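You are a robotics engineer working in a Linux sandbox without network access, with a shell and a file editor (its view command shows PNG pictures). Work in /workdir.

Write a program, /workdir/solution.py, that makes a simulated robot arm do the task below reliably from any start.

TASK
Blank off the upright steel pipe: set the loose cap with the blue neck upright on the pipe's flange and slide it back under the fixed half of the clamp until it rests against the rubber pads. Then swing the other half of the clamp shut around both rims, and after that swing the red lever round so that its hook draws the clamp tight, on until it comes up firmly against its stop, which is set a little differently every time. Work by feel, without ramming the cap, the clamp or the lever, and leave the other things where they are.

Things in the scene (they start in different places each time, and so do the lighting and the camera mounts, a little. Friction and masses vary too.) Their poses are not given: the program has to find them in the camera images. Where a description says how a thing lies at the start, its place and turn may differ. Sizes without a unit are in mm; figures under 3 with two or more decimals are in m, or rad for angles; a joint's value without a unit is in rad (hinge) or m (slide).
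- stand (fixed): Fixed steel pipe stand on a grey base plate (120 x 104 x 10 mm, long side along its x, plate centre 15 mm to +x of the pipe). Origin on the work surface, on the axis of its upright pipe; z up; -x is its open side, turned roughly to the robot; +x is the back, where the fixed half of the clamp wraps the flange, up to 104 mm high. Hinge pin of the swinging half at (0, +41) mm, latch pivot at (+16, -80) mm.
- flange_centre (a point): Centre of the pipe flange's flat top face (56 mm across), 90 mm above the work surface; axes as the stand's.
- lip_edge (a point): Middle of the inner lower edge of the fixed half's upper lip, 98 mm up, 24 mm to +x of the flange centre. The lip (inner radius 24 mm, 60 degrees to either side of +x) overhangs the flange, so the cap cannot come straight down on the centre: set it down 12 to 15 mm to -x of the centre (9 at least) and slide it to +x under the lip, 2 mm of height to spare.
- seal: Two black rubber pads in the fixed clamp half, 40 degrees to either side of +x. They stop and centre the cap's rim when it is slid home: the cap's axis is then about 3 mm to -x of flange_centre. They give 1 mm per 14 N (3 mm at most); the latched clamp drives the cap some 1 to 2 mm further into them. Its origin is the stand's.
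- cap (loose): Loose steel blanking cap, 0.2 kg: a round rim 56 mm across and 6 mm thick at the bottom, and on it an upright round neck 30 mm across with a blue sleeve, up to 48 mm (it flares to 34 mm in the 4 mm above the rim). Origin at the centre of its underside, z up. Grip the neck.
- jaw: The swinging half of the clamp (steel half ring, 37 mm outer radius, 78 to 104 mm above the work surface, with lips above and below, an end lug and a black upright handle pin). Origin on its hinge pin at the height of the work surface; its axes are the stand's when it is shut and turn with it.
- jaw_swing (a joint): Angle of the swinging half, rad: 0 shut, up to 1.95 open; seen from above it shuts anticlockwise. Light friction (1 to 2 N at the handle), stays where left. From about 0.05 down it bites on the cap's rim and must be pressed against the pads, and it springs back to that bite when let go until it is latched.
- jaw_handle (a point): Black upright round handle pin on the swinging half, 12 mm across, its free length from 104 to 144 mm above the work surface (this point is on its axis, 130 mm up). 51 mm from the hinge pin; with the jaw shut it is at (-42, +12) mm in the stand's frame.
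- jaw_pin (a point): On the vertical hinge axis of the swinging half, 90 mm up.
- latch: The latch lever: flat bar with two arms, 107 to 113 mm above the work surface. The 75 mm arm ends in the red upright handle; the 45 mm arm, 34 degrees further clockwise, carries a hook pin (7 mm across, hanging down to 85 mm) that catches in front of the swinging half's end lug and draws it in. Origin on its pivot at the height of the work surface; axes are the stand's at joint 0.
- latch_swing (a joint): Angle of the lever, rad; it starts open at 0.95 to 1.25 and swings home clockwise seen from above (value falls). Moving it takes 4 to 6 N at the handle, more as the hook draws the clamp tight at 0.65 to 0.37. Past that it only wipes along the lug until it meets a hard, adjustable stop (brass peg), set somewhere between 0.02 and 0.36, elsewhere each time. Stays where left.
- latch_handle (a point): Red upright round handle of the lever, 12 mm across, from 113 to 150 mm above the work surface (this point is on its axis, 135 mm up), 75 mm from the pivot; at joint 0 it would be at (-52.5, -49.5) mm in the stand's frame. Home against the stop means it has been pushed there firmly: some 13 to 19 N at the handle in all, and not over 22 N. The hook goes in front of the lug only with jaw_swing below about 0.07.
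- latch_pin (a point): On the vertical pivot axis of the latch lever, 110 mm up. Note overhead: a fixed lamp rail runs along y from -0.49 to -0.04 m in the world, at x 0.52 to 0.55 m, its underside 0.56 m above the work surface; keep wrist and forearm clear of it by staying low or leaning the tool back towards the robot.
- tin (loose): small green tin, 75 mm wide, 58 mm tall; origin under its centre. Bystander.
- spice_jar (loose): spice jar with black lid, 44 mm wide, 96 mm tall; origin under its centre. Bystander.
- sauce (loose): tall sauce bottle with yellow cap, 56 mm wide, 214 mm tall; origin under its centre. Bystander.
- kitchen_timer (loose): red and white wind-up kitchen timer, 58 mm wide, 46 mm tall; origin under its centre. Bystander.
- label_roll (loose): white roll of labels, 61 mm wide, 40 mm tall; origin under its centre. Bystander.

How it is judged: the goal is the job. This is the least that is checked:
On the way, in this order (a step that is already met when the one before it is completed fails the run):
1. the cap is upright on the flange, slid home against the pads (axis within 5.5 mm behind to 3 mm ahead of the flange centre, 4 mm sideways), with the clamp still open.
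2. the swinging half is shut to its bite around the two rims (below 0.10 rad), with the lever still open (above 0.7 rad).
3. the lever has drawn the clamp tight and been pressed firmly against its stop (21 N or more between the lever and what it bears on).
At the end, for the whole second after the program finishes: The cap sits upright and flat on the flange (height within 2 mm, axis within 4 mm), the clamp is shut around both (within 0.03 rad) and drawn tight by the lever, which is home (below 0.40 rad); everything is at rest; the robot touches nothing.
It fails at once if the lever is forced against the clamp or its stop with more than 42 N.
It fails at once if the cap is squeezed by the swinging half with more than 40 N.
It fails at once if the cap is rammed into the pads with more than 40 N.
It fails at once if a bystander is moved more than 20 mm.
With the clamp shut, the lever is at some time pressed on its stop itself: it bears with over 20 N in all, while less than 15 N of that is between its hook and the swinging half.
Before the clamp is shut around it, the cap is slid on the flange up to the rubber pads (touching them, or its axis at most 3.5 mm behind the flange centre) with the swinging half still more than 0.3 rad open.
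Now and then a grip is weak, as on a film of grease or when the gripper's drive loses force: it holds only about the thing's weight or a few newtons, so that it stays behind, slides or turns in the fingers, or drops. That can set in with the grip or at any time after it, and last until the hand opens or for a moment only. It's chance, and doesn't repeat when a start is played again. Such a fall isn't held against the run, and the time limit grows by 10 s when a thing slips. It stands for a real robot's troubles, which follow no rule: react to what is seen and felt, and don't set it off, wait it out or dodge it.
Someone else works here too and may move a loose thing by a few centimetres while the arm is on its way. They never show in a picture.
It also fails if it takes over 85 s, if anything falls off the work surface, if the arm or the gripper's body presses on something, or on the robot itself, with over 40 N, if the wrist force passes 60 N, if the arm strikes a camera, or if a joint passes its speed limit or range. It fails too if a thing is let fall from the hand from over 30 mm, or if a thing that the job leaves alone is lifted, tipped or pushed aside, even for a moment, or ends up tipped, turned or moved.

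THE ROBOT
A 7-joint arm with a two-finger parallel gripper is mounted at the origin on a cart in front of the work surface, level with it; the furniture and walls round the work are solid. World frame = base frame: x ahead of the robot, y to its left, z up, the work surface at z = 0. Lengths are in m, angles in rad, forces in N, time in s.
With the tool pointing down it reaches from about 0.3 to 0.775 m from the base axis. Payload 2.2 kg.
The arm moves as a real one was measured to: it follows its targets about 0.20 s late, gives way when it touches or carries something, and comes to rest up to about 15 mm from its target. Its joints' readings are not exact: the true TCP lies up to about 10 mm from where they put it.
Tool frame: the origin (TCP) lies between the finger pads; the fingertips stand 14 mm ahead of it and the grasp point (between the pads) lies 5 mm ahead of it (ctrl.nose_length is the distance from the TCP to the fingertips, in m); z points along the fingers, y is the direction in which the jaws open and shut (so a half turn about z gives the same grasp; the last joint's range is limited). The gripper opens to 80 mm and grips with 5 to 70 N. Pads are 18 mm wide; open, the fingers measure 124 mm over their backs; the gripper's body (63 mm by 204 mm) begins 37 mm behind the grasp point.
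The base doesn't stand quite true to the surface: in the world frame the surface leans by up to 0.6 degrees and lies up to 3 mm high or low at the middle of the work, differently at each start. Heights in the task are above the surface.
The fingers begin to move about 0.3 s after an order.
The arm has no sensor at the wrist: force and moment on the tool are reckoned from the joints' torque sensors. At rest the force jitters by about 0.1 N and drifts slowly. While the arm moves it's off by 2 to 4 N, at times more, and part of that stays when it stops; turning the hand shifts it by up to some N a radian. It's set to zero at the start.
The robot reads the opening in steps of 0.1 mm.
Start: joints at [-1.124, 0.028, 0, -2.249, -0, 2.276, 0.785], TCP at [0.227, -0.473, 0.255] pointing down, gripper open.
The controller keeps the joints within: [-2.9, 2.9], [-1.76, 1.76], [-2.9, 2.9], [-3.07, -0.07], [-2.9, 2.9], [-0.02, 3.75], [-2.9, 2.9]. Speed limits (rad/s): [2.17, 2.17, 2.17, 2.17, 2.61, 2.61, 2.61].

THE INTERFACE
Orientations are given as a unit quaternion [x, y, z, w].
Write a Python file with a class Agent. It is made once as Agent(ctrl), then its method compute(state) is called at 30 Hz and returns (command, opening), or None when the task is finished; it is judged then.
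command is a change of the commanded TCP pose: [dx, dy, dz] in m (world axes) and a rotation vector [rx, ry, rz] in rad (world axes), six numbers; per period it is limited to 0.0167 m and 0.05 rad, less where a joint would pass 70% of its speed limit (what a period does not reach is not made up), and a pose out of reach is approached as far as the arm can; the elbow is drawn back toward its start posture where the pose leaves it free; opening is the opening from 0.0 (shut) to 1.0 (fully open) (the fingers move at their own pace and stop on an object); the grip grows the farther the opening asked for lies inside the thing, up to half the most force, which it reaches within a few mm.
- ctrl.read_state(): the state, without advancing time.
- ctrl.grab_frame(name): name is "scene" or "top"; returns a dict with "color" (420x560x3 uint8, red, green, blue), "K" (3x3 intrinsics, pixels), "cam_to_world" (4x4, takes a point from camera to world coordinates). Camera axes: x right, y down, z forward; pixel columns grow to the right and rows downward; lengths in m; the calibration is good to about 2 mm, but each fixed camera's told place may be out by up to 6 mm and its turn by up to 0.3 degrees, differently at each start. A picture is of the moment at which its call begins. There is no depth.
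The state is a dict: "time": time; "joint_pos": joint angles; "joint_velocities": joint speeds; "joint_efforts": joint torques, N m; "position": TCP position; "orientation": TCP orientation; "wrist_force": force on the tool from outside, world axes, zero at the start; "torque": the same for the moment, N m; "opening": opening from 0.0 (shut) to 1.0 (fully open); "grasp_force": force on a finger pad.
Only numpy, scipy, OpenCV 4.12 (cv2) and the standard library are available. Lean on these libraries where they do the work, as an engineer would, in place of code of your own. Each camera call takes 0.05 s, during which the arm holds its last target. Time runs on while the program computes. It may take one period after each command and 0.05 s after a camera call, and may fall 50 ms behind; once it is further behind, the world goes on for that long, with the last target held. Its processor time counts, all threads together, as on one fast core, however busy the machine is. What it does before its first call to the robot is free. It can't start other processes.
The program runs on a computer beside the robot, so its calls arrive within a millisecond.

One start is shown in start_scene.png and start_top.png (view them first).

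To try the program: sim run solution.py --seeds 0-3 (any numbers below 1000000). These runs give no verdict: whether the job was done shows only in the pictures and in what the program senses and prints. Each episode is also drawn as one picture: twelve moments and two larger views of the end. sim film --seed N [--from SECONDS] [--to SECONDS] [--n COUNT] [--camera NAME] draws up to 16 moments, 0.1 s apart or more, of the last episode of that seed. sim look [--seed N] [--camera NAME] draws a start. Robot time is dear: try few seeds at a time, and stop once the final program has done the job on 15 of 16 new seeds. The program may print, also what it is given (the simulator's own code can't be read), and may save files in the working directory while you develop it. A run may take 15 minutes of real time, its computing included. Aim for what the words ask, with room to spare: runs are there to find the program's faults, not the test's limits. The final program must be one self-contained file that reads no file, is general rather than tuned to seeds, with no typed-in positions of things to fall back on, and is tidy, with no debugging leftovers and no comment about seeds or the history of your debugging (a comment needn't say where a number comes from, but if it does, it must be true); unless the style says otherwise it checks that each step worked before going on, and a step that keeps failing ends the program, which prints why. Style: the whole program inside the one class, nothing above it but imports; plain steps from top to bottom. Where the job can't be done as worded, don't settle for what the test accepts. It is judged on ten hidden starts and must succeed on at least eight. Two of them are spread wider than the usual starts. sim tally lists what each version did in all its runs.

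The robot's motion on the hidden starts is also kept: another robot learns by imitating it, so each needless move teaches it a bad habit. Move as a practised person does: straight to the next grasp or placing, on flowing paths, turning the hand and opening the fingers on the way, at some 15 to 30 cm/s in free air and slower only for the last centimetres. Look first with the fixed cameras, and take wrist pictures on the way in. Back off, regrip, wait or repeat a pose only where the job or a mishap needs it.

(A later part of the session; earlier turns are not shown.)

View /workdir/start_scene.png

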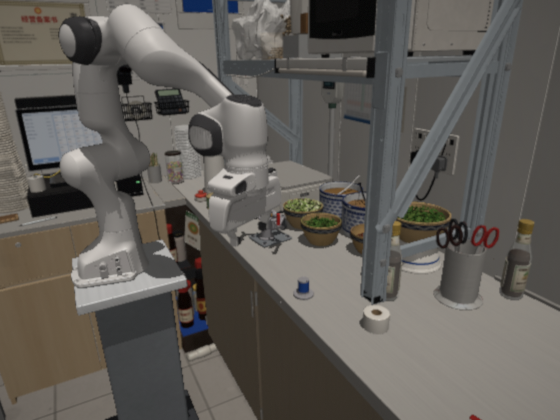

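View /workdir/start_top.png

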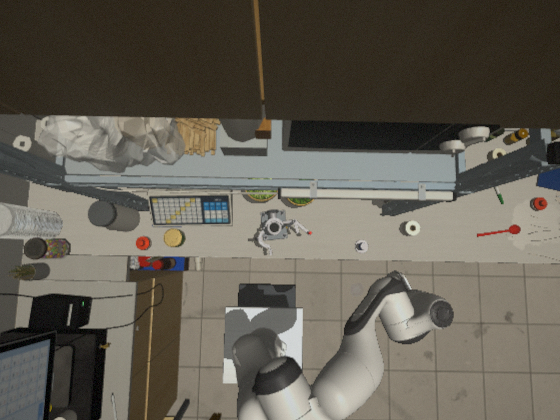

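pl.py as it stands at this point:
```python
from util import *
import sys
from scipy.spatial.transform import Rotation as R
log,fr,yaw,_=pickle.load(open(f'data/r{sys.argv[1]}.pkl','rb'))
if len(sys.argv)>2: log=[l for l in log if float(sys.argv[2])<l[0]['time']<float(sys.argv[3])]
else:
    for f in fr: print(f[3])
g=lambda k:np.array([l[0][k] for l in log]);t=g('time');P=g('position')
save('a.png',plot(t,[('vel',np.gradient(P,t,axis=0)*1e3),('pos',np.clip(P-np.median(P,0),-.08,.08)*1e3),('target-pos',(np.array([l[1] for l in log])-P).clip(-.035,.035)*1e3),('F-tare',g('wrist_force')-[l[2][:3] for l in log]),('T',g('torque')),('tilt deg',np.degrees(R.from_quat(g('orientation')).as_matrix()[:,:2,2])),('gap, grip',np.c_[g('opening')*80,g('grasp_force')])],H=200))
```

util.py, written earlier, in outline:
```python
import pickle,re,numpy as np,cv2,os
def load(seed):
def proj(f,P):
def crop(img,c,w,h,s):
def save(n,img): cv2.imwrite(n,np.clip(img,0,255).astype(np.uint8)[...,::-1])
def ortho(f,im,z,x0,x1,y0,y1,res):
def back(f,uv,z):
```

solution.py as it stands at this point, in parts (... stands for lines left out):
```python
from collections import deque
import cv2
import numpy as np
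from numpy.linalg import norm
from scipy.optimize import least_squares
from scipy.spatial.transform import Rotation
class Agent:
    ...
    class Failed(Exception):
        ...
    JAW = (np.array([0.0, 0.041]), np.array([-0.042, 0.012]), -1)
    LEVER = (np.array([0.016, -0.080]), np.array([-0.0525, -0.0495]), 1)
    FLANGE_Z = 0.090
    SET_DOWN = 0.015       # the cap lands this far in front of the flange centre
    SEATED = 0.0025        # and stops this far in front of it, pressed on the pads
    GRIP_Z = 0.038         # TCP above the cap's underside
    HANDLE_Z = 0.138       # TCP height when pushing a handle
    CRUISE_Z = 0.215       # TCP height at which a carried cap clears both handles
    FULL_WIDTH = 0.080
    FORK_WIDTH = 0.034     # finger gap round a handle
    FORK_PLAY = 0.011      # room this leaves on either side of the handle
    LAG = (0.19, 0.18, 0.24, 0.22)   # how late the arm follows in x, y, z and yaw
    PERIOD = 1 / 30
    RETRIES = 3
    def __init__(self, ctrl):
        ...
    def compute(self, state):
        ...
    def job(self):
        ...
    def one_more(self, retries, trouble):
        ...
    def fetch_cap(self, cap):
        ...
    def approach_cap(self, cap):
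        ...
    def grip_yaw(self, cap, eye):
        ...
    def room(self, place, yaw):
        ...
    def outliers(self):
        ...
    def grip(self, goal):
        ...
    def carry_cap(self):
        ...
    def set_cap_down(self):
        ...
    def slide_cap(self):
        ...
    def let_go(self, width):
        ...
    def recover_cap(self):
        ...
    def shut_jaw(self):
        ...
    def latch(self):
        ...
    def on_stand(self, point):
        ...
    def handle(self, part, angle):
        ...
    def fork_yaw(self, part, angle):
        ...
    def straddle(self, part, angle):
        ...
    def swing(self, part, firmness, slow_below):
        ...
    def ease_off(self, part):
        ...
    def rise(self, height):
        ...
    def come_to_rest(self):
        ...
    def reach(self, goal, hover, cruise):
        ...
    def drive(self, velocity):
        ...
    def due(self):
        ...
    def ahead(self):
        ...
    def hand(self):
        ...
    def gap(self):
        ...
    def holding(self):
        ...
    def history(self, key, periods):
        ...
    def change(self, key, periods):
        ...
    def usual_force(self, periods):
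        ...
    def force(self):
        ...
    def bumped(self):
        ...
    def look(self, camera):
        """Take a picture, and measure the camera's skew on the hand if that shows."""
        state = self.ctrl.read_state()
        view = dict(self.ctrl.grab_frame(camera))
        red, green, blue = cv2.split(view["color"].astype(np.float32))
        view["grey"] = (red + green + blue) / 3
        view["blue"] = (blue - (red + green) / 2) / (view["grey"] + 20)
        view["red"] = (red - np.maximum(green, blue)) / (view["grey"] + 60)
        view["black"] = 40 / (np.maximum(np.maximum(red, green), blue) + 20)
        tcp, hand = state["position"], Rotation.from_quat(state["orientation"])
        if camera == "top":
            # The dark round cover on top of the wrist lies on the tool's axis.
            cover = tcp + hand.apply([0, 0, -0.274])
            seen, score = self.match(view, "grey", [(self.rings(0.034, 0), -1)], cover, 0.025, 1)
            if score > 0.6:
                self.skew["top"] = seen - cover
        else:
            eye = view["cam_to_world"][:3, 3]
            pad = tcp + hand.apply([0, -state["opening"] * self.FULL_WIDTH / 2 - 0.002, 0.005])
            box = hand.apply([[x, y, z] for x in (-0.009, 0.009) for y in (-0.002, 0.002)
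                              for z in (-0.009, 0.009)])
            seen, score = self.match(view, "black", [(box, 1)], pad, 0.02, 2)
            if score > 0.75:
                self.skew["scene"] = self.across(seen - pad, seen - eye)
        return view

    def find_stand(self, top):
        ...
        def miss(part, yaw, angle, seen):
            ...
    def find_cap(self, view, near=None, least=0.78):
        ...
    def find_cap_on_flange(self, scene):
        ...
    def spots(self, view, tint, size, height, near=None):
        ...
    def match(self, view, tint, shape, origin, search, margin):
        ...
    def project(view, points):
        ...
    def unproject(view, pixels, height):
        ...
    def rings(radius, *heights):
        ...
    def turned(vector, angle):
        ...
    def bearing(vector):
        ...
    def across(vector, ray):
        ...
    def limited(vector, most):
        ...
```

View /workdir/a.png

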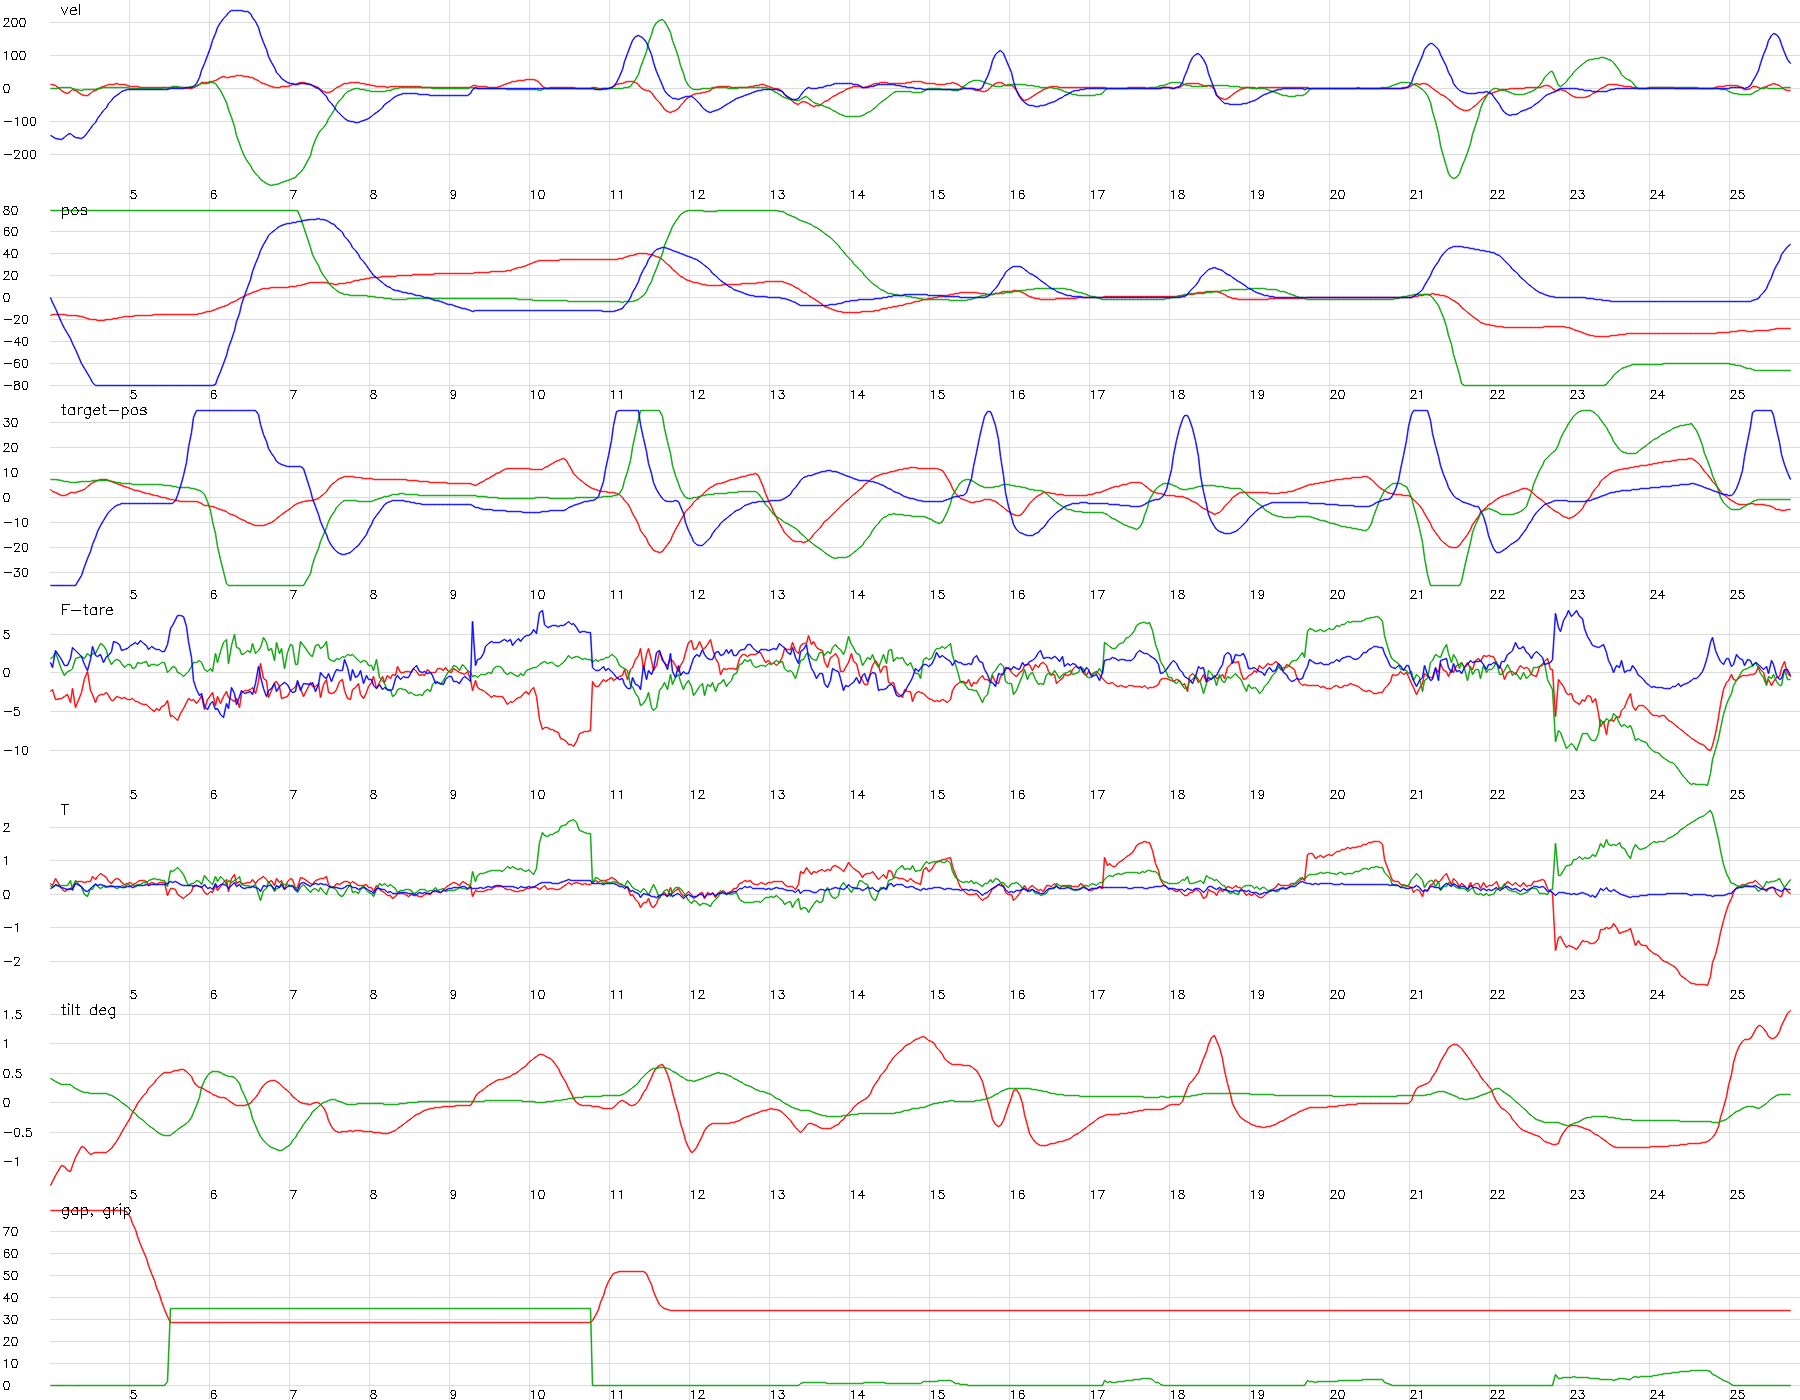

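```bash
cd /workdir; cat solution.py > cal.py; cat >> cal.py <<'E'

Base=Agent
class Agent(Base):
    def job(s):
        np.set_printoptions(precision=1,suppress=True)
        for p,y in (((.227,-.473,.255),-1.12),((.227,-.473,.255),.3),((.40,-.33,.2),.1),((.40,-.33,.2),-1.1),((.46,0,.2),-1.0),((.46,0,.2),.1),((.46,0,.2),.9),((.41,.3,.2),.2),((.50,.1,.2),.1),((.46,0,.2),.1)):
            s.yaw_goal=y;g=np.array(p)
            yield from s.reach(g,p[2],p[2])
            while abs(s.due()[3]-y)>.01: yield s.drive(np.zeros(3))
            yield from s.come_to_rest()
            s.skew={'top':np.full(3,np.nan),'scene':np.full(3,np.nan)}
            s.look('top');v=s.look('scene');r=(g-v['cam_to_world'][:3,3])[:2];r/=norm(r)
            print(p,y,'top',s.skew['top'][:2]*1e3,'scene lat %.1f z %.1f'%(1e3*s.skew['scene'][:2]@[r[1],-r[0]],1e3*s.skew['scene'][2]))
E
sim run cal.py --seeds 7-10 | grep -v drawn; python3 pl.py 9 | head -12;  python3 pl.py 10 | head -16; python3 pl.py 10 8 30
```

View /workdir/a.png

```text
seed 7: ran (17.23 s)
  peaks (forces smoothed over 0.04 s; joint_speed as a share of its limit): {'wrist_N': 1.78, 'joint_speed': 0.67}
  printed:
    (0.227, -0.473, 0.255) -1.12 top [ 1.2 -3.3] scene lat -0.7 z -2.6
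    (0.227, -0.473, 0.255) 0.3 top [ 1.2 -3.3] scene lat -4.5 z -1.3
    (0.4, -0.33, 0.2) 0.1 top [ 0.7 -0.7] scene lat -7.6 z -0.5
    (0.4, -0.33, 0.2) -1.1 top [ 1.4 -0.1] scene lat nan z nan
    (0.46, 0, 0.2) -1.0 top [0.7 0.7] scene lat -3.5 z -0.7
    (0.46, 0, 0.2) 0.1 top [ 2.  -0.7] scene lat -8.0 z -1.4
    (0.46, 0, 0.2) 0.9 top [1.4 0.7] scene lat -9.6 z -2.9
    (0.41, 0.3, 0.2) 0.2 top [-0.7 -0. ] scene lat -8.2 z -2.5
    (0.5, 0.1, 0.2) 0.1 top [-0.7  0. ] scene lat -8.5 z -1.5
    (0.46, 0, 0.2) 0.1 top [ 2. -0.] scene lat -8.0 z -2.2
seed 8: ran (17.23 s)
  peaks (forces smoothed over 0.04 s; joint_speed as a share of its limit): {'wrist_N': 1.77, 'joint_speed': 0.67}; upsets: ['cap was moved 16 mm at 2.9 s']
  printed:
    (0.227, -0.473, 0.255) -1.12 top [-1.4 -5.7] scene lat 3.8 z -2.1
    (0.227, -0.473, 0.255) 0.3 top [-1.4 -5.7] scene lat 1.1 z -1.6
    (0.4, -0.33, 0.2) 0.1 top [-0.1 -2.8] scene lat -2.0 z -0.7
    (0.4, -0.33, 0.2) -1.1 top [-0.1 -2.8] scene lat -1.3 z -1.3
    (0.46, 0, 0.2) -1.0 top [ 1.4 -1.4] scene lat nan z nan
    (0.46, 0, 0.2) 0.1 top [ 2.  -2.8] scene lat -3.5 z -2.5
    (0.46, 0, 0.2) 0.9 top [ 1.4 -1.4] scene lat -5.2 z -3.2
    (0.41, 0.3, 0.2) 0.2 top [-0.  -1.4] scene lat -4.2 z -4.8
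    (0.5, 0.1, 0.2) 0.1 top [-0.1 -2.1] scene lat -4.7 z -3.6
    (0.46, 0, 0.2) 0.1 top [ 2.1 -1.4] scene lat -4.4 z -2.5
seed 9: ran (17.23 s)
  peaks (forces smoothed over 0.04 s; joint_speed as a share of its limit): {'wrist_N': 1.78, 'joint_speed': 0.67}; upsets: ['cap was moved 22 mm at 2.8 s']
  printed:
    (0.227, -0.473, 0.255) -1.12 top [5.6 0.4] scene lat -2.1 z 2.1
    (0.227, -0.473, 0.255) 0.3 top [5.6 1. ] scene lat -6.9 z 2.9
    (0.4, -0.33, 0.2) 0.1 top [6.2 2.6] scene lat -9.4 z 2.6
    (0.4, -0.33, 0.2) -1.1 top [6.2 1.9] scene lat nan z nan
    (0.46, 0, 0.2) -1.0 top [7.  3.6] scene lat -7.6 z 5.1
    (0.46, 0, 0.2) 0.1 top [7.7 2.9] scene lat -11.1 z 4.5
    (0.46, 0, 0.2) 0.9 top [7.7 3.6] scene lat -12.5 z 3.7
    (0.41, 0.3, 0.2) 0.2 top [7.  3.9] scene lat -12.6 z 3.5
    (0.5, 0.1, 0.2) 0.1 top [nan nan] scene lat -12.8 z 3.9
    (0.46, 0, 0.2) 0.1 top [7.7 3.6] scene lat -11.9 z 4.5
seed 10: ran (17.23 s)
  peaks (forces smoothed over 0.04 s; joint_speed as a share of its limit): {'wrist_N': 1.78, 'joint_speed': 0.67}
  printed:
    (0.227, -0.473, 0.255) -1.12 top [0.7 0.6] scene lat 1.1 z 3.6
    (0.227, -0.473, 0.255) 0.3 top [0.7 0.6] scene lat -1.6 z 4.1
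    (0.4, -0.33, 0.2) 0.1 top [0.  1.4] scene lat -4.2 z 3.8
    (0.4, -0.33, 0.2) -1.1 top [1.5 1.3] scene lat -2.8 z 3.1
    (0.46, 0, 0.2) -1.0 top [1.4 0.7] scene lat nan z nan
    (0.46, 0, 0.2) 0.1 top [2.1 0.7] scene lat -6.1 z 4.2
    (0.46, 0, 0.2) 0.9 top [1.4 0.7] scene lat -6.8 z 5.0
    (0.41, 0.3, 0.2) 0.2 top [2.1 1.4] scene lat -5.8 z 4.0
    (0.5, 0.1, 0.2) 0.1 top [0. 0.] scene lat -5.5 z 5.4
    (0.46, 0, 0.2) 0.1 top [2.1 0.7] scene lat -5.2 z 5.0
4 run
0.00 top tcp [ 226.9 -473.6  255. ] sc 0.87 skew [5.6 0.4 0. ] cap [ 408.3 -343.2    0. ] 0.94
0.17 scene tcp [ 226.9 -473.6  255. ] sc 0.86 skew [-1.6  1.6  2.1] cap [ 406.  -330.4    0. ] 0.90
0.42 top tcp [ 229.7 -471.2  253.5] sc 0.87 skew [5.6 0.4 0. ] cap [ 409.3 -343.2    0. ] 0.94
0.68 scene tcp [ 265.1 -445.3  234.7] sc 0.94 skew [-4.2  3.   2.2] cap [ 405.9 -330.5    0. ] 0.89
0.93 top tcp [ 317.6 -406.2  220.5] sc 0.87 skew [ 5.3 -0.2  0. ]
1.18 scene tcp [ 362.9 -368.7  220.1] sc 0.18 skew [-4.2  3.   2.2] cap [ 405.9 -330.5    0. ] 0.89
1.43 top tcp [ 391.9 -343.5  213.5] sc 0.86 skew [6.1 1.9 0. ]
1.68 scene tcp [ 400.6 -341.5  178.3] sc 0.87 skew [-6.7  4.6  2.6] cap [ 386.5 -341.7    0. ] 0.90
1.93 scene tcp [ 400.  -344.1  139.2] sc 0.89 skew [-8.1  6.4  4.4] cap [ 386.5 -341.6    0. ] 0.90
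2.17 scene tcp [ 391.6 -354.4  115.8] sc 0.89 skew [-9.3  7.1  4.4] cap [ 387.2 -340.5    0. ] 0.90
2.42 scene tcp [ 388.7 -358.3   87.2] sc 0.88 skew [-8.5  7.1  4.9] cap [ 387.2 -340.5    0. ] 0.90
5.41 top tcp [ 450.8 -104.   214.2] sc 0.84 skew [7.6 0.7 0. ]
0.00 top tcp [ 226.9 -473.6  255. ] sc 0.84 skew [0.7 0.6 0. ] cap [426.3 341.    0. ] 0.95
0.14 scene tcp [ 226.9 -473.6  255. ] sc 0.91 skew [1.6 0.8 3.6] cap None 0.24
1.99 top tcp [328.5 -66.5 216.8] sc 0.76 skew [ 0.7 -0.   0. ] cap [426.3 341.    0. ] 0.96
2.24 scene tcp [335.9  -8.4 214.7] sc 0.97 skew [-4.   2.7  4.9] cap [440.6 372.8   0. ] 0.92
2.49 top tcp [346.3  46.  219.4] sc 0.84 skew [ 1.4 -0.   0. ] cap [426.3 341.    0. ] 0.95
2.74 scene tcp [361.5 103.8 224. ] sc 0.96 skew [-3.7  2.3  4.4] cap [440.6 372.8   0. ] 0.93
2.99 top tcp [376.6 162.1 224. ] sc 0.79 skew [ 2. -0.  0.]
3.24 scene tcp [394.6 218.7 223.6] sc 0.94 skew [-4.   2.4  4.7] cap [440.8 373.3   0. ] 0.93
3.49 top tcp [413.2 277.4 222.8] sc 0.90 skew [2.1 1.4 0. ]
3.74 scene tcp [428.4 324.1 218.4] sc 0.95 skew [-4.3  2.5  5. ] cap [440.8 373.3   0. ] 0.95
3.99 top tcp [435.9 339.5 186.8] sc 0.83 skew [ 2.2  2.9 -0. ]
4.24 scene tcp [438.2 339.4 145.8] sc 0.95 skew [-4.3  2.8  5.2] cap [440.8 373.3   0. ] 0.95
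4.49 scene tcp [438.6 340.4 109. ] sc 0.96 skew [-5.4  3.   4.2] cap [439.8 373.7   0. ] 0.95
7.41 top tcp [469.8  91.1 217.3] sc 0.83 skew [1.4 0.7 0. ]
end
end
```

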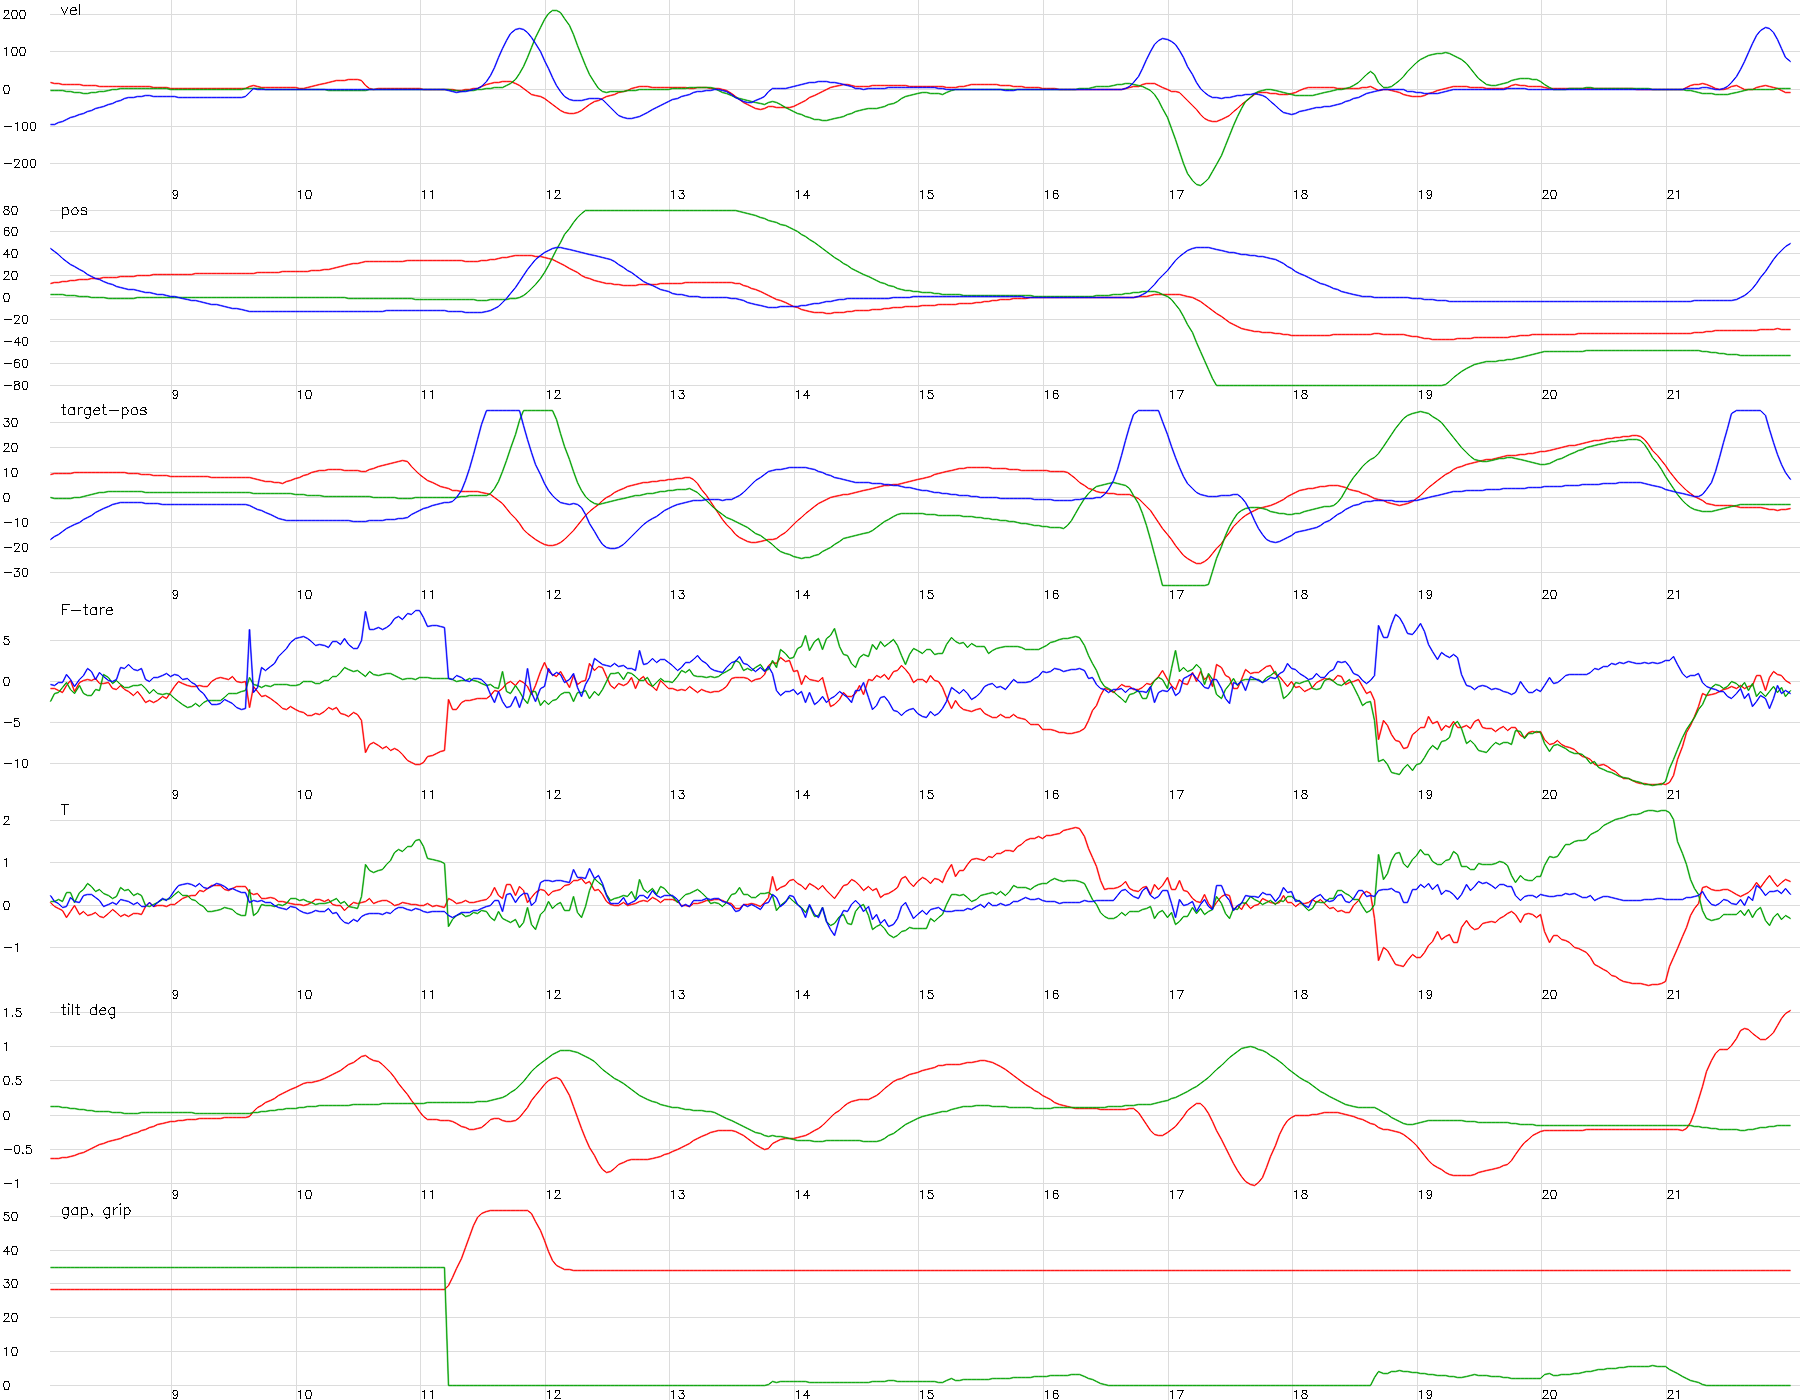

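```bash
cd /workdir; sed -i 's/self.FULL_WIDTH \/ 2 - 0.002, 0.005/self.FULL_WIDTH \/ 2 - 0.005, 0.005/; s/for y in (-0.002, 0.002)/for y in (-0.004, 0.004)/' solution.py
cat > ends.py <<'E'
import cv2,numpy as np,re
z=lambda i:cv2.resize(i,None,fx=3,fy=3,interpolation=cv2.INTER_CUBIC)
T=[]
for s,p in re.findall(r'seed (\d+) drawn, picture: (\S+)',open('run.log').read()):
    i=cv2.imread(p);t=np.hstack([z(i[860:955,840:925]),z(i[870:965,255:330])]);cv2.putText(t,s,(5,20),0,.7,(0,255,255),2);T.append(t)
while len(T)%4:T.append(T[0]*0)
cv2.imwrite('b.png',np.vstack([np.hstack(T[i:i+4]) for i in range(0,len(T),4)]))
E
python3 ends.py; python3 - <<'E'
from util import *
from solution import Agent
np.set_printoptions(precision=1,suppress=True,linewidth=200)
for k,lat,felt,vis in((7,-8,(471.1,-20),(470.3,-19.6)),(8,-4,(485.5,48),(478.4,48.9)),(9,-11.5,(485.3,-41.1),(480.8,-39.4)),(10,-5.7,(497.2,26.6),(497.7,25.7))):
    log,fr,yaw,bore=pickle.load(open(f'data/r{k}.pkl','rb'))
    class C:
        read_state=lambda s:fr[-2][1]
        grab_frame=lambda s,n:fr[-2][2]
    a=Agent(C());v=a.look('scene');c=a.find_cap(v,np.r_[np.array(felt)/1e3,.09],.3);r=(c-v['cam_to_world'][:3,3])[:2];r/=np.linalg.norm(r);n=np.array([r[1],-r[0]])
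    print(k,yaw,c*1e3,'cap lat - felt %.1f - vis %.1f'%((c[:2]*1e3-felt)@n-lat-1.45,(c[:2]*1e3-vis)@n-lat-1.45))
    if k in(8,9,10):
      for l in log[::4]:
        if l[3].endswith('swing') and l[0]['time']<21.3:print('  ',l[3][:3],'%.1f %.2f push %.1f pad %.1f'%(l[0]['time'],l[4]['angle'],l[4]['push'],2*l[0]['grasp_force']),a.turned(l[0]['position'][:2]*1e3-felt,-yaw),a.turned((l[0]['wrist_force']-l[2])[:2],-yaw))
E
```

View /workdir/b.png

```text
7 -0.1604066361559984 [459.  -28.2  90. ] cap lat - felt -1.1 - vis -0.2
8 0.1355805107482615 [486.5  55.1  90. ] cap lat - felt 0.5 - vis 7.3
   shu 11.8 1.45 push -3.6 pad 0.0 [-42.6  73.3] [-4.1 -1.3]
   shu 11.9 1.46 push -3.4 pad 0.0 [-41.6  73.2] [-3.7 -0.7]
   shu 12.0 1.42 push -2.8 pad 0.0 [-41.9  69.7] [-3.8  0. ]
   shu 12.2 1.30 push -1.9 pad 0.0 [-43.9  63.3] [-3.4  1. ]
   shu 12.3 1.16 push 2.2 pad 1.7 [-47.   57.2] [-0.7  3.1]
   shu 12.4 1.01 push 2.0 pad 1.8 [-50.7  50.6] [-2.3  3.8]
   shu 12.6 0.80 push 2.7 pad 1.9 [-54.6  41. ] [-0.4  2.7]
   shu 12.7 0.56 push 3.4 pad 2.4 [-56.5  28.6] [1.  2.9]
   shu 12.8 0.34 push 3.6 pad 3.4 [-55.6  16.3] [0.3 3.7]
   shu 13.0 0.18 push 3.9 pad 3.1 [-53.3   7.2] [2.2 3.1]
   shu 13.1 0.10 push 3.8 pad 2.5 [-50.7   2.5] [-1.  5.]
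   shu 13.2 0.07 push 4.9 pad 3.4 [-49.    1.6] [-1.5  4.9]
   shu 13.4 0.07 push 4.5 pad 3.2 [-48.2   1.5] [-2.7  3. ]
   shu 13.5 0.07 push 4.8 pad 3.4 [-47.5   1.5] [-3.7  3.3]
   shu 13.6 0.05 push 6.1 pad 3.9 [-45.8   1.4] [-4.5  5.2]
   shu 13.8 0.03 push 8.3 pad 4.6 [-44.    1.4] [-5.8  6.8]
   shu 13.9 0.02 push 9.4 pad 5.2 [-42.8   1.3] [-5.5  7.7]
   shu 14.0 0.01 push 9.3 pad 4.9 [-42.2   1.4] [-5.   7.6]
   shu 14.2 0.01 push 8.7 pad 4.4 [-42.    1.4] [-4.8  7. ]
   lat 16.3 1.21 push -0.4 pad 0.0 [ -43.4 -128.2] [-1.4 -0.3]
   lat 16.4 1.22 push -1.5 pad 0.0 [ -42.4 -128.2] [-1.1  1. ]
   lat 16.6 1.19 push -0.4 pad 0.0 [ -41.3 -124.4] [0.5 0.1]
   lat 16.7 1.13 push 1.9 pad 0.0 [ -41.8 -117.6] [ 2.3 -1.2]
   lat 16.8 1.06 push 3.6 pad 3.7 [ -43.9 -113. ] [ 2.2 -4.6]
   lat 17.0 0.99 push 5.4 pad 4.0 [ -47.  -108.8] [ 1.5 -4.9]
   lat 17.1 0.86 push 5.0 pad 4.2 [ -52.  -100.9] [ 3.2 -3.8]
   lat 17.2 0.71 push 4.4 pad 4.3 [-56.6 -90.7] [ 1.2 -4.7]
   lat 17.4 0.56 push 5.4 pad 4.4 [-59.7 -79.8] [-0.4 -5.6]
   lat 17.5 0.44 push 4.8 pad 5.5 [-61.  -70.7] [-3.  -5.3]
   lat 17.6 0.38 push 5.9 pad 5.9 [-61.2 -66.3] [-4.6 -6.3]
   lat 17.8 0.37 push 6.2 pad 5.6 [-61.1 -65. ] [-6.3 -6.1]
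   lat 17.9 0.33 push 7.3 pad 4.8 [-60.8 -62.6] [-3.8 -6.7]
   lat 18.0 0.26 push 5.1 pad 4.0 [-59.8 -57.3] [-2.5 -3.6]
   lat 18.2 0.19 push 4.9 pad 4.0 [-58.9 -52. ] [-2.6 -4. ]
   lat 18.3 0.15 push 5.5 pad 6.4 [-58.4 -48.9] [-1.8 -6.3]
   lat 18.4 0.15 push 7.0 pad 6.6 [-58.4 -48.8] [-1.5 -7.2]
   lat 18.6 0.15 push 8.3 pad 7.7 [-58.3 -48.6] [-1.7 -8.5]
   lat 18.7 0.14 push 10.0 pad 9.2 [-58.2 -48.2] [ -2.1 -10.1]
   lat 18.8 0.14 push 11.3 pad 10.7 [-58.1 -47.9] [ -2.9 -11.1]
   lat 19.0 0.13 push 12.6 pad 12.1 [-58.1 -47.5] [ -3.  -12.6]
   lat 19.1 0.13 push 14.1 pad 13.3 [-58.  -47.2] [ -3.4 -14. ]
   lat 19.2 0.13 push 15.1 pad 14.0 [-58.  -47.1] [ -4.  -14.6]
9 0.13083050882922936 [436.1  54.8  90. ] cap lat - felt -71.7 - vis -66.9
   shu 11.4 1.89 push -0.7 pad 0.0 [-23.8  88.2] [-0.4 -2.2]
   shu 11.5 1.88 push -0.3 pad 0.0 [-23.7  87.2] [ 0.1 -1.6]
   shu 11.7 1.83 push 0.7 pad 0.0 [-25.7  83.5] [ 1.3 -1.4]
   shu 11.8 1.69 push 1.6 pad 5.4 [-31.1  78.3] [2.4 4.6]
   shu 11.9 1.56 push 2.1 pad 2.4 [-36.7  74.8] [2.5 0.3]
   shu 12.1 1.39 push 3.3 pad 2.3 [-44.2  69.8] [2.5 1.7]
   shu 12.2 1.18 push 4.3 pad 2.1 [-52.3  61.7] [3.5 3.5]
   shu 12.3 0.96 push 3.6 pad 1.8 [-58.   51.2] [1.5 2.5]
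   shu 12.5 0.76 push 2.3 pad 1.7 [-59.4  40. ] [-0.1  2. ]
   shu 12.6 0.59 push 1.5 pad 2.0 [-60.1  30. ] [3.  2.3]
   shu 12.7 0.42 push 2.3 pad 1.9 [-58.9  20.5] [0.1 2.1]
   shu 12.9 0.27 push 2.5 pad 1.7 [-55.7  11.9] [0.  1.8]
   shu 13.0 0.14 push 1.7 pad 1.3 [-51.    5.6] [-2.1  1.5]
   shu 13.1 0.05 push 2.5 pad 1.2 [-46.    2.1] [-1.9  1.5]
   shu 13.3 0.01 push 4.5 pad 4.2 [-42.6   1.3] [-4.5  2.6]
   shu 13.4 -0.01 push 6.9 pad 4.6 [-40.8   1.5] [-7.   4.1]
   shu 13.5 -0.02 push 7.0 pad 4.5 [-39.3   1.4] [-4.8  4.6]
   shu 13.7 -0.04 push 6.7 pad 3.6 [-37.8   1.2] [-3.9  4.9]
   shu 13.8 -0.08 push 3.7 pad 2.4 [-36.1   0.3] [-2.3  3.1]
   shu 13.9 -0.13 push 2.6 pad 0.8 [-34.3  -1.7] [-0.9  1.7]
   shu 15.4 0.09 push 0.8 pad 0.0 [-40.7   7. ] [-0.4  0.8]
   shu 15.5 0.09 push 0.2 pad 0.0 [-40.1   6.8] [-0.2 -0.5]
   shu 15.7 0.08 push -0.3 pad 0.0 [-39.7   6.7] [1.2 0.3]
   shu 15.8 0.06 push 0.5 pad 0.0 [-39.3   5.7] [1.  1.6]
   shu 15.9 0.01 push 1.1 pad 0.0 [-39.4   3.3] [1.3 1.9]
   shu 16.1 -0.01 push 3.5 pad 3.5 [-39.5   1.8] [0.4 5.1]
   shu 16.2 -0.01 push 4.2 pad 3.6 [-39.4   1.8] [0.1 5.3]
   shu 16.3 -0.01 push 5.2 pad 4.2 [-39.4   1.7] [-1.   6.1]
   shu 16.5 -0.02 push 6.1 pad 5.1 [-39.3   1.6] [-1.4  7.1]
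   shu 16.6 -0.02 push 6.9 pad 5.8 [-39.3   1.4] [-1.7  7.3]
   lat 18.9 1.27 push -1.3 pad 0.0 [ -39.8 -132.2] [-0.1  1.8]
   lat 19.0 1.27 push -1.0 pad 0.0 [ -38.8 -131.3] [-0.6 -0.3]
   lat 19.1 1.24 push 1.2 pad 0.0 [ -38.1 -126.3] [ 0.4 -2. ]
   lat 19.3 1.16 push 3.0 pad 6.8 [ -40.3 -119.4] [ 0.8 -6.7]
   lat 19.4 1.11 push 6.2 pad 4.0 [ -43.  -116.9] [ 3.7 -4.9]
   lat 19.5 1.00 push 6.1 pad 4.4 [ -48.2 -110.7] [ 2.7 -5.6]
   lat 19.7 0.86 push 5.1 pad 4.5 [ -53.9 -101.9] [ 1.4 -5. ]
   lat 19.8 0.72 push 5.9 pad 4.7 [-58.6 -91.8] [ 0.3 -5.9]
   lat 19.9 0.58 push 5.8 pad 4.8 [-61.6 -81.8] [-3.  -6.4]
   lat 20.1 0.47 push 4.4 pad 4.4 [-62.8 -73.3] [-3.4 -4.5]
   lat 20.2 0.40 push 6.1 pad 5.6 [-61.3 -67.6] [-4.7 -5.9]
   lat 20.3 0.37 push 6.4 pad 5.7 [-60.3 -65.4] [-4.8 -6.2]
   lat 20.5 0.34 push 6.4 pad 5.0 [-59.1 -63.3] [-6.  -6.4]
   lat 20.6 0.28 push 6.4 pad 4.1 [-56.7 -59. ] [-3.9 -4.9]
   lat 20.7 0.20 push 4.5 pad 3.1 [-53.1 -54. ] [ 1.  -4.7]
   lat 20.9 0.09 push 1.8 pad 0.0 [-49.5 -47. ] [ 0.4 -1.3]
   lat 21.0 -0.02 push 1.6 pad 0.0 [-46.7 -39.6] [-0. -2.]
   lat 21.1 -0.09 push 1.1 pad 0.0 [-45.4 -35.4] [-0.9 -0.8]
   lat 21.3 -0.13 push 0.9 pad 0.0 [-45.  -32.1] [-1.3 -0.2]
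10 -0.17749516307185492 [505.   56.8  90. ] cap lat - felt -1.4 - vis -2.3
   shu 13.2 1.58 push -0.4 pad 0.0 [-36.7  76.8] [-1.1  0.5]
   shu 13.3 1.59 push -0.9 pad 0.0 [-36.3  77.6] [-1.5  0.3]
   shu 13.5 1.59 push -0.5 pad 0.0 [-36.2  77.1] [-0.8  1.1]
   shu 13.6 1.52 push 1.3 pad 0.0 [-38.3  73.8] [0.2 1.4]
   shu 13.7 1.37 push 1.1 pad 0.0 [-43.7  68.3] [-0.1  2.1]
   shu 13.9 1.22 push 2.9 pad 1.6 [-49.3  62.4] [1.8 2.1]
   shu 14.0 1.05 push 3.7 pad 1.9 [-54.6  54.9] [0.6 3. ]
   shu 14.1 0.86 push 4.2 pad 1.8 [-57.7  45. ] [-0.4  3.7]
   shu 14.3 0.66 push 4.6 pad 1.6 [-57.3  34. ] [-2.3  4.9]
   shu 14.4 0.47 push 4.5 pad 1.5 [-54.4  23.9] [-2.  3.]
   shu 14.5 0.31 push 2.4 pad 1.4 [-51.6  15.7] [-1.   2.7]
   shu 14.7 0.18 push 3.6 pad 2.1 [-49.3   8.9] [0. 4.]
   shu 14.8 0.07 push 4.1 pad 2.4 [-46.9   3.1] [0.3 5.2]
   shu 14.9 0.01 push 2.0 pad 2.2 [-45.   -0.1] [0.2 3.4]
   shu 15.1 -0.02 push 3.3 pad 2.0 [-43.9  -1.5] [-0.9  3.7]
   shu 15.2 -0.05 push 3.1 pad 1.6 [-42.8  -2.9] [-1.4  3.2]
   shu 15.3 -0.06 push 5.8 pad 2.9 [-42.1  -3.5] [-3.8  4. ]
   shu 15.5 -0.08 push 5.5 pad 3.3 [-40.8  -3.4] [-4.1  3.6]
   shu 15.6 -0.10 push 5.4 pad 3.7 [-39.1  -3.4] [-5.   2.9]
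   shu 15.7 -0.11 push 5.8 pad 4.1 [-37.7  -3.3] [-5.1  3.4]
   shu 15.9 -0.13 push 5.8 pad 4.6 [-36.6  -3.4] [-5.2  3. ]
   shu 16.0 -0.14 push 6.3 pad 5.1 [-36.   -3.5] [-6.5  3. ]
   shu 16.1 -0.14 push 7.4 pad 5.7 [-35.8  -3.6] [-7.   3.9]
   lat 18.4 1.13 push 0.5 pad 0.0 [ -49.  -124.1] [ 0.7 -0.3]
   lat 18.5 1.12 push 0.7 pad 0.0 [ -48.9 -123.3] [ 0.6 -1.8]
   lat 18.7 1.07 push 2.1 pad 4.3 [ -49.1 -118.2] [-1.5 -5.1]
   lat 18.8 1.05 push 6.7 pad 7.7 [ -49.6 -116.9] [ -4.5 -12.1]
   lat 18.9 1.01 push 6.7 pad 7.8 [ -51.5 -113.9] [ -6.1 -11.4]
   lat 19.1 0.89 push 7.7 pad 6.7 [ -55.7 -105.2] [ -3.9 -10.1]
   lat 19.2 0.73 push 7.0 pad 5.6 [-59.  -93.2] [-4.6 -8.3]
   lat 19.3 0.57 push 5.8 pad 4.7 [-60.6 -80.7] [-4.7 -5.8]
   lat 19.5 0.45 push 8.2 pad 6.0 [-61.4 -71.7] [-3.5 -8.5]
   lat 19.6 0.42 push 9.3 pad 5.2 [-61.4 -68.8] [-4.2 -8.8]
   lat 19.7 0.40 push 8.6 pad 4.3 [-61.3 -67.2] [-4.6 -8.4]
   lat 19.9 0.35 push 7.7 pad 3.9 [-60.6 -63.6] [-5.5 -8. ]
   lat 20.0 0.30 push 7.8 pad 3.8 [-60.3 -59.9] [-4.9 -7.2]
   lat 20.1 0.29 push 9.9 pad 5.7 [-60.1 -59. ] [-5.7 -8.9]
   lat 20.3 0.29 push 10.6 pad 7.0 [-60.  -58.9] [ -6.6 -10.1]
   lat 20.4 0.28 push 11.9 pad 8.2 [-59.9 -58.6] [ -7.6 -11.5]
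   lat 20.5 0.28 push 13.4 pad 9.5 [-59.9 -58.3] [ -8.3 -12.6]
   lat 20.7 0.27 push 14.6 pad 10.5 [-59.8 -58. ] [ -9.6 -13.6]
```

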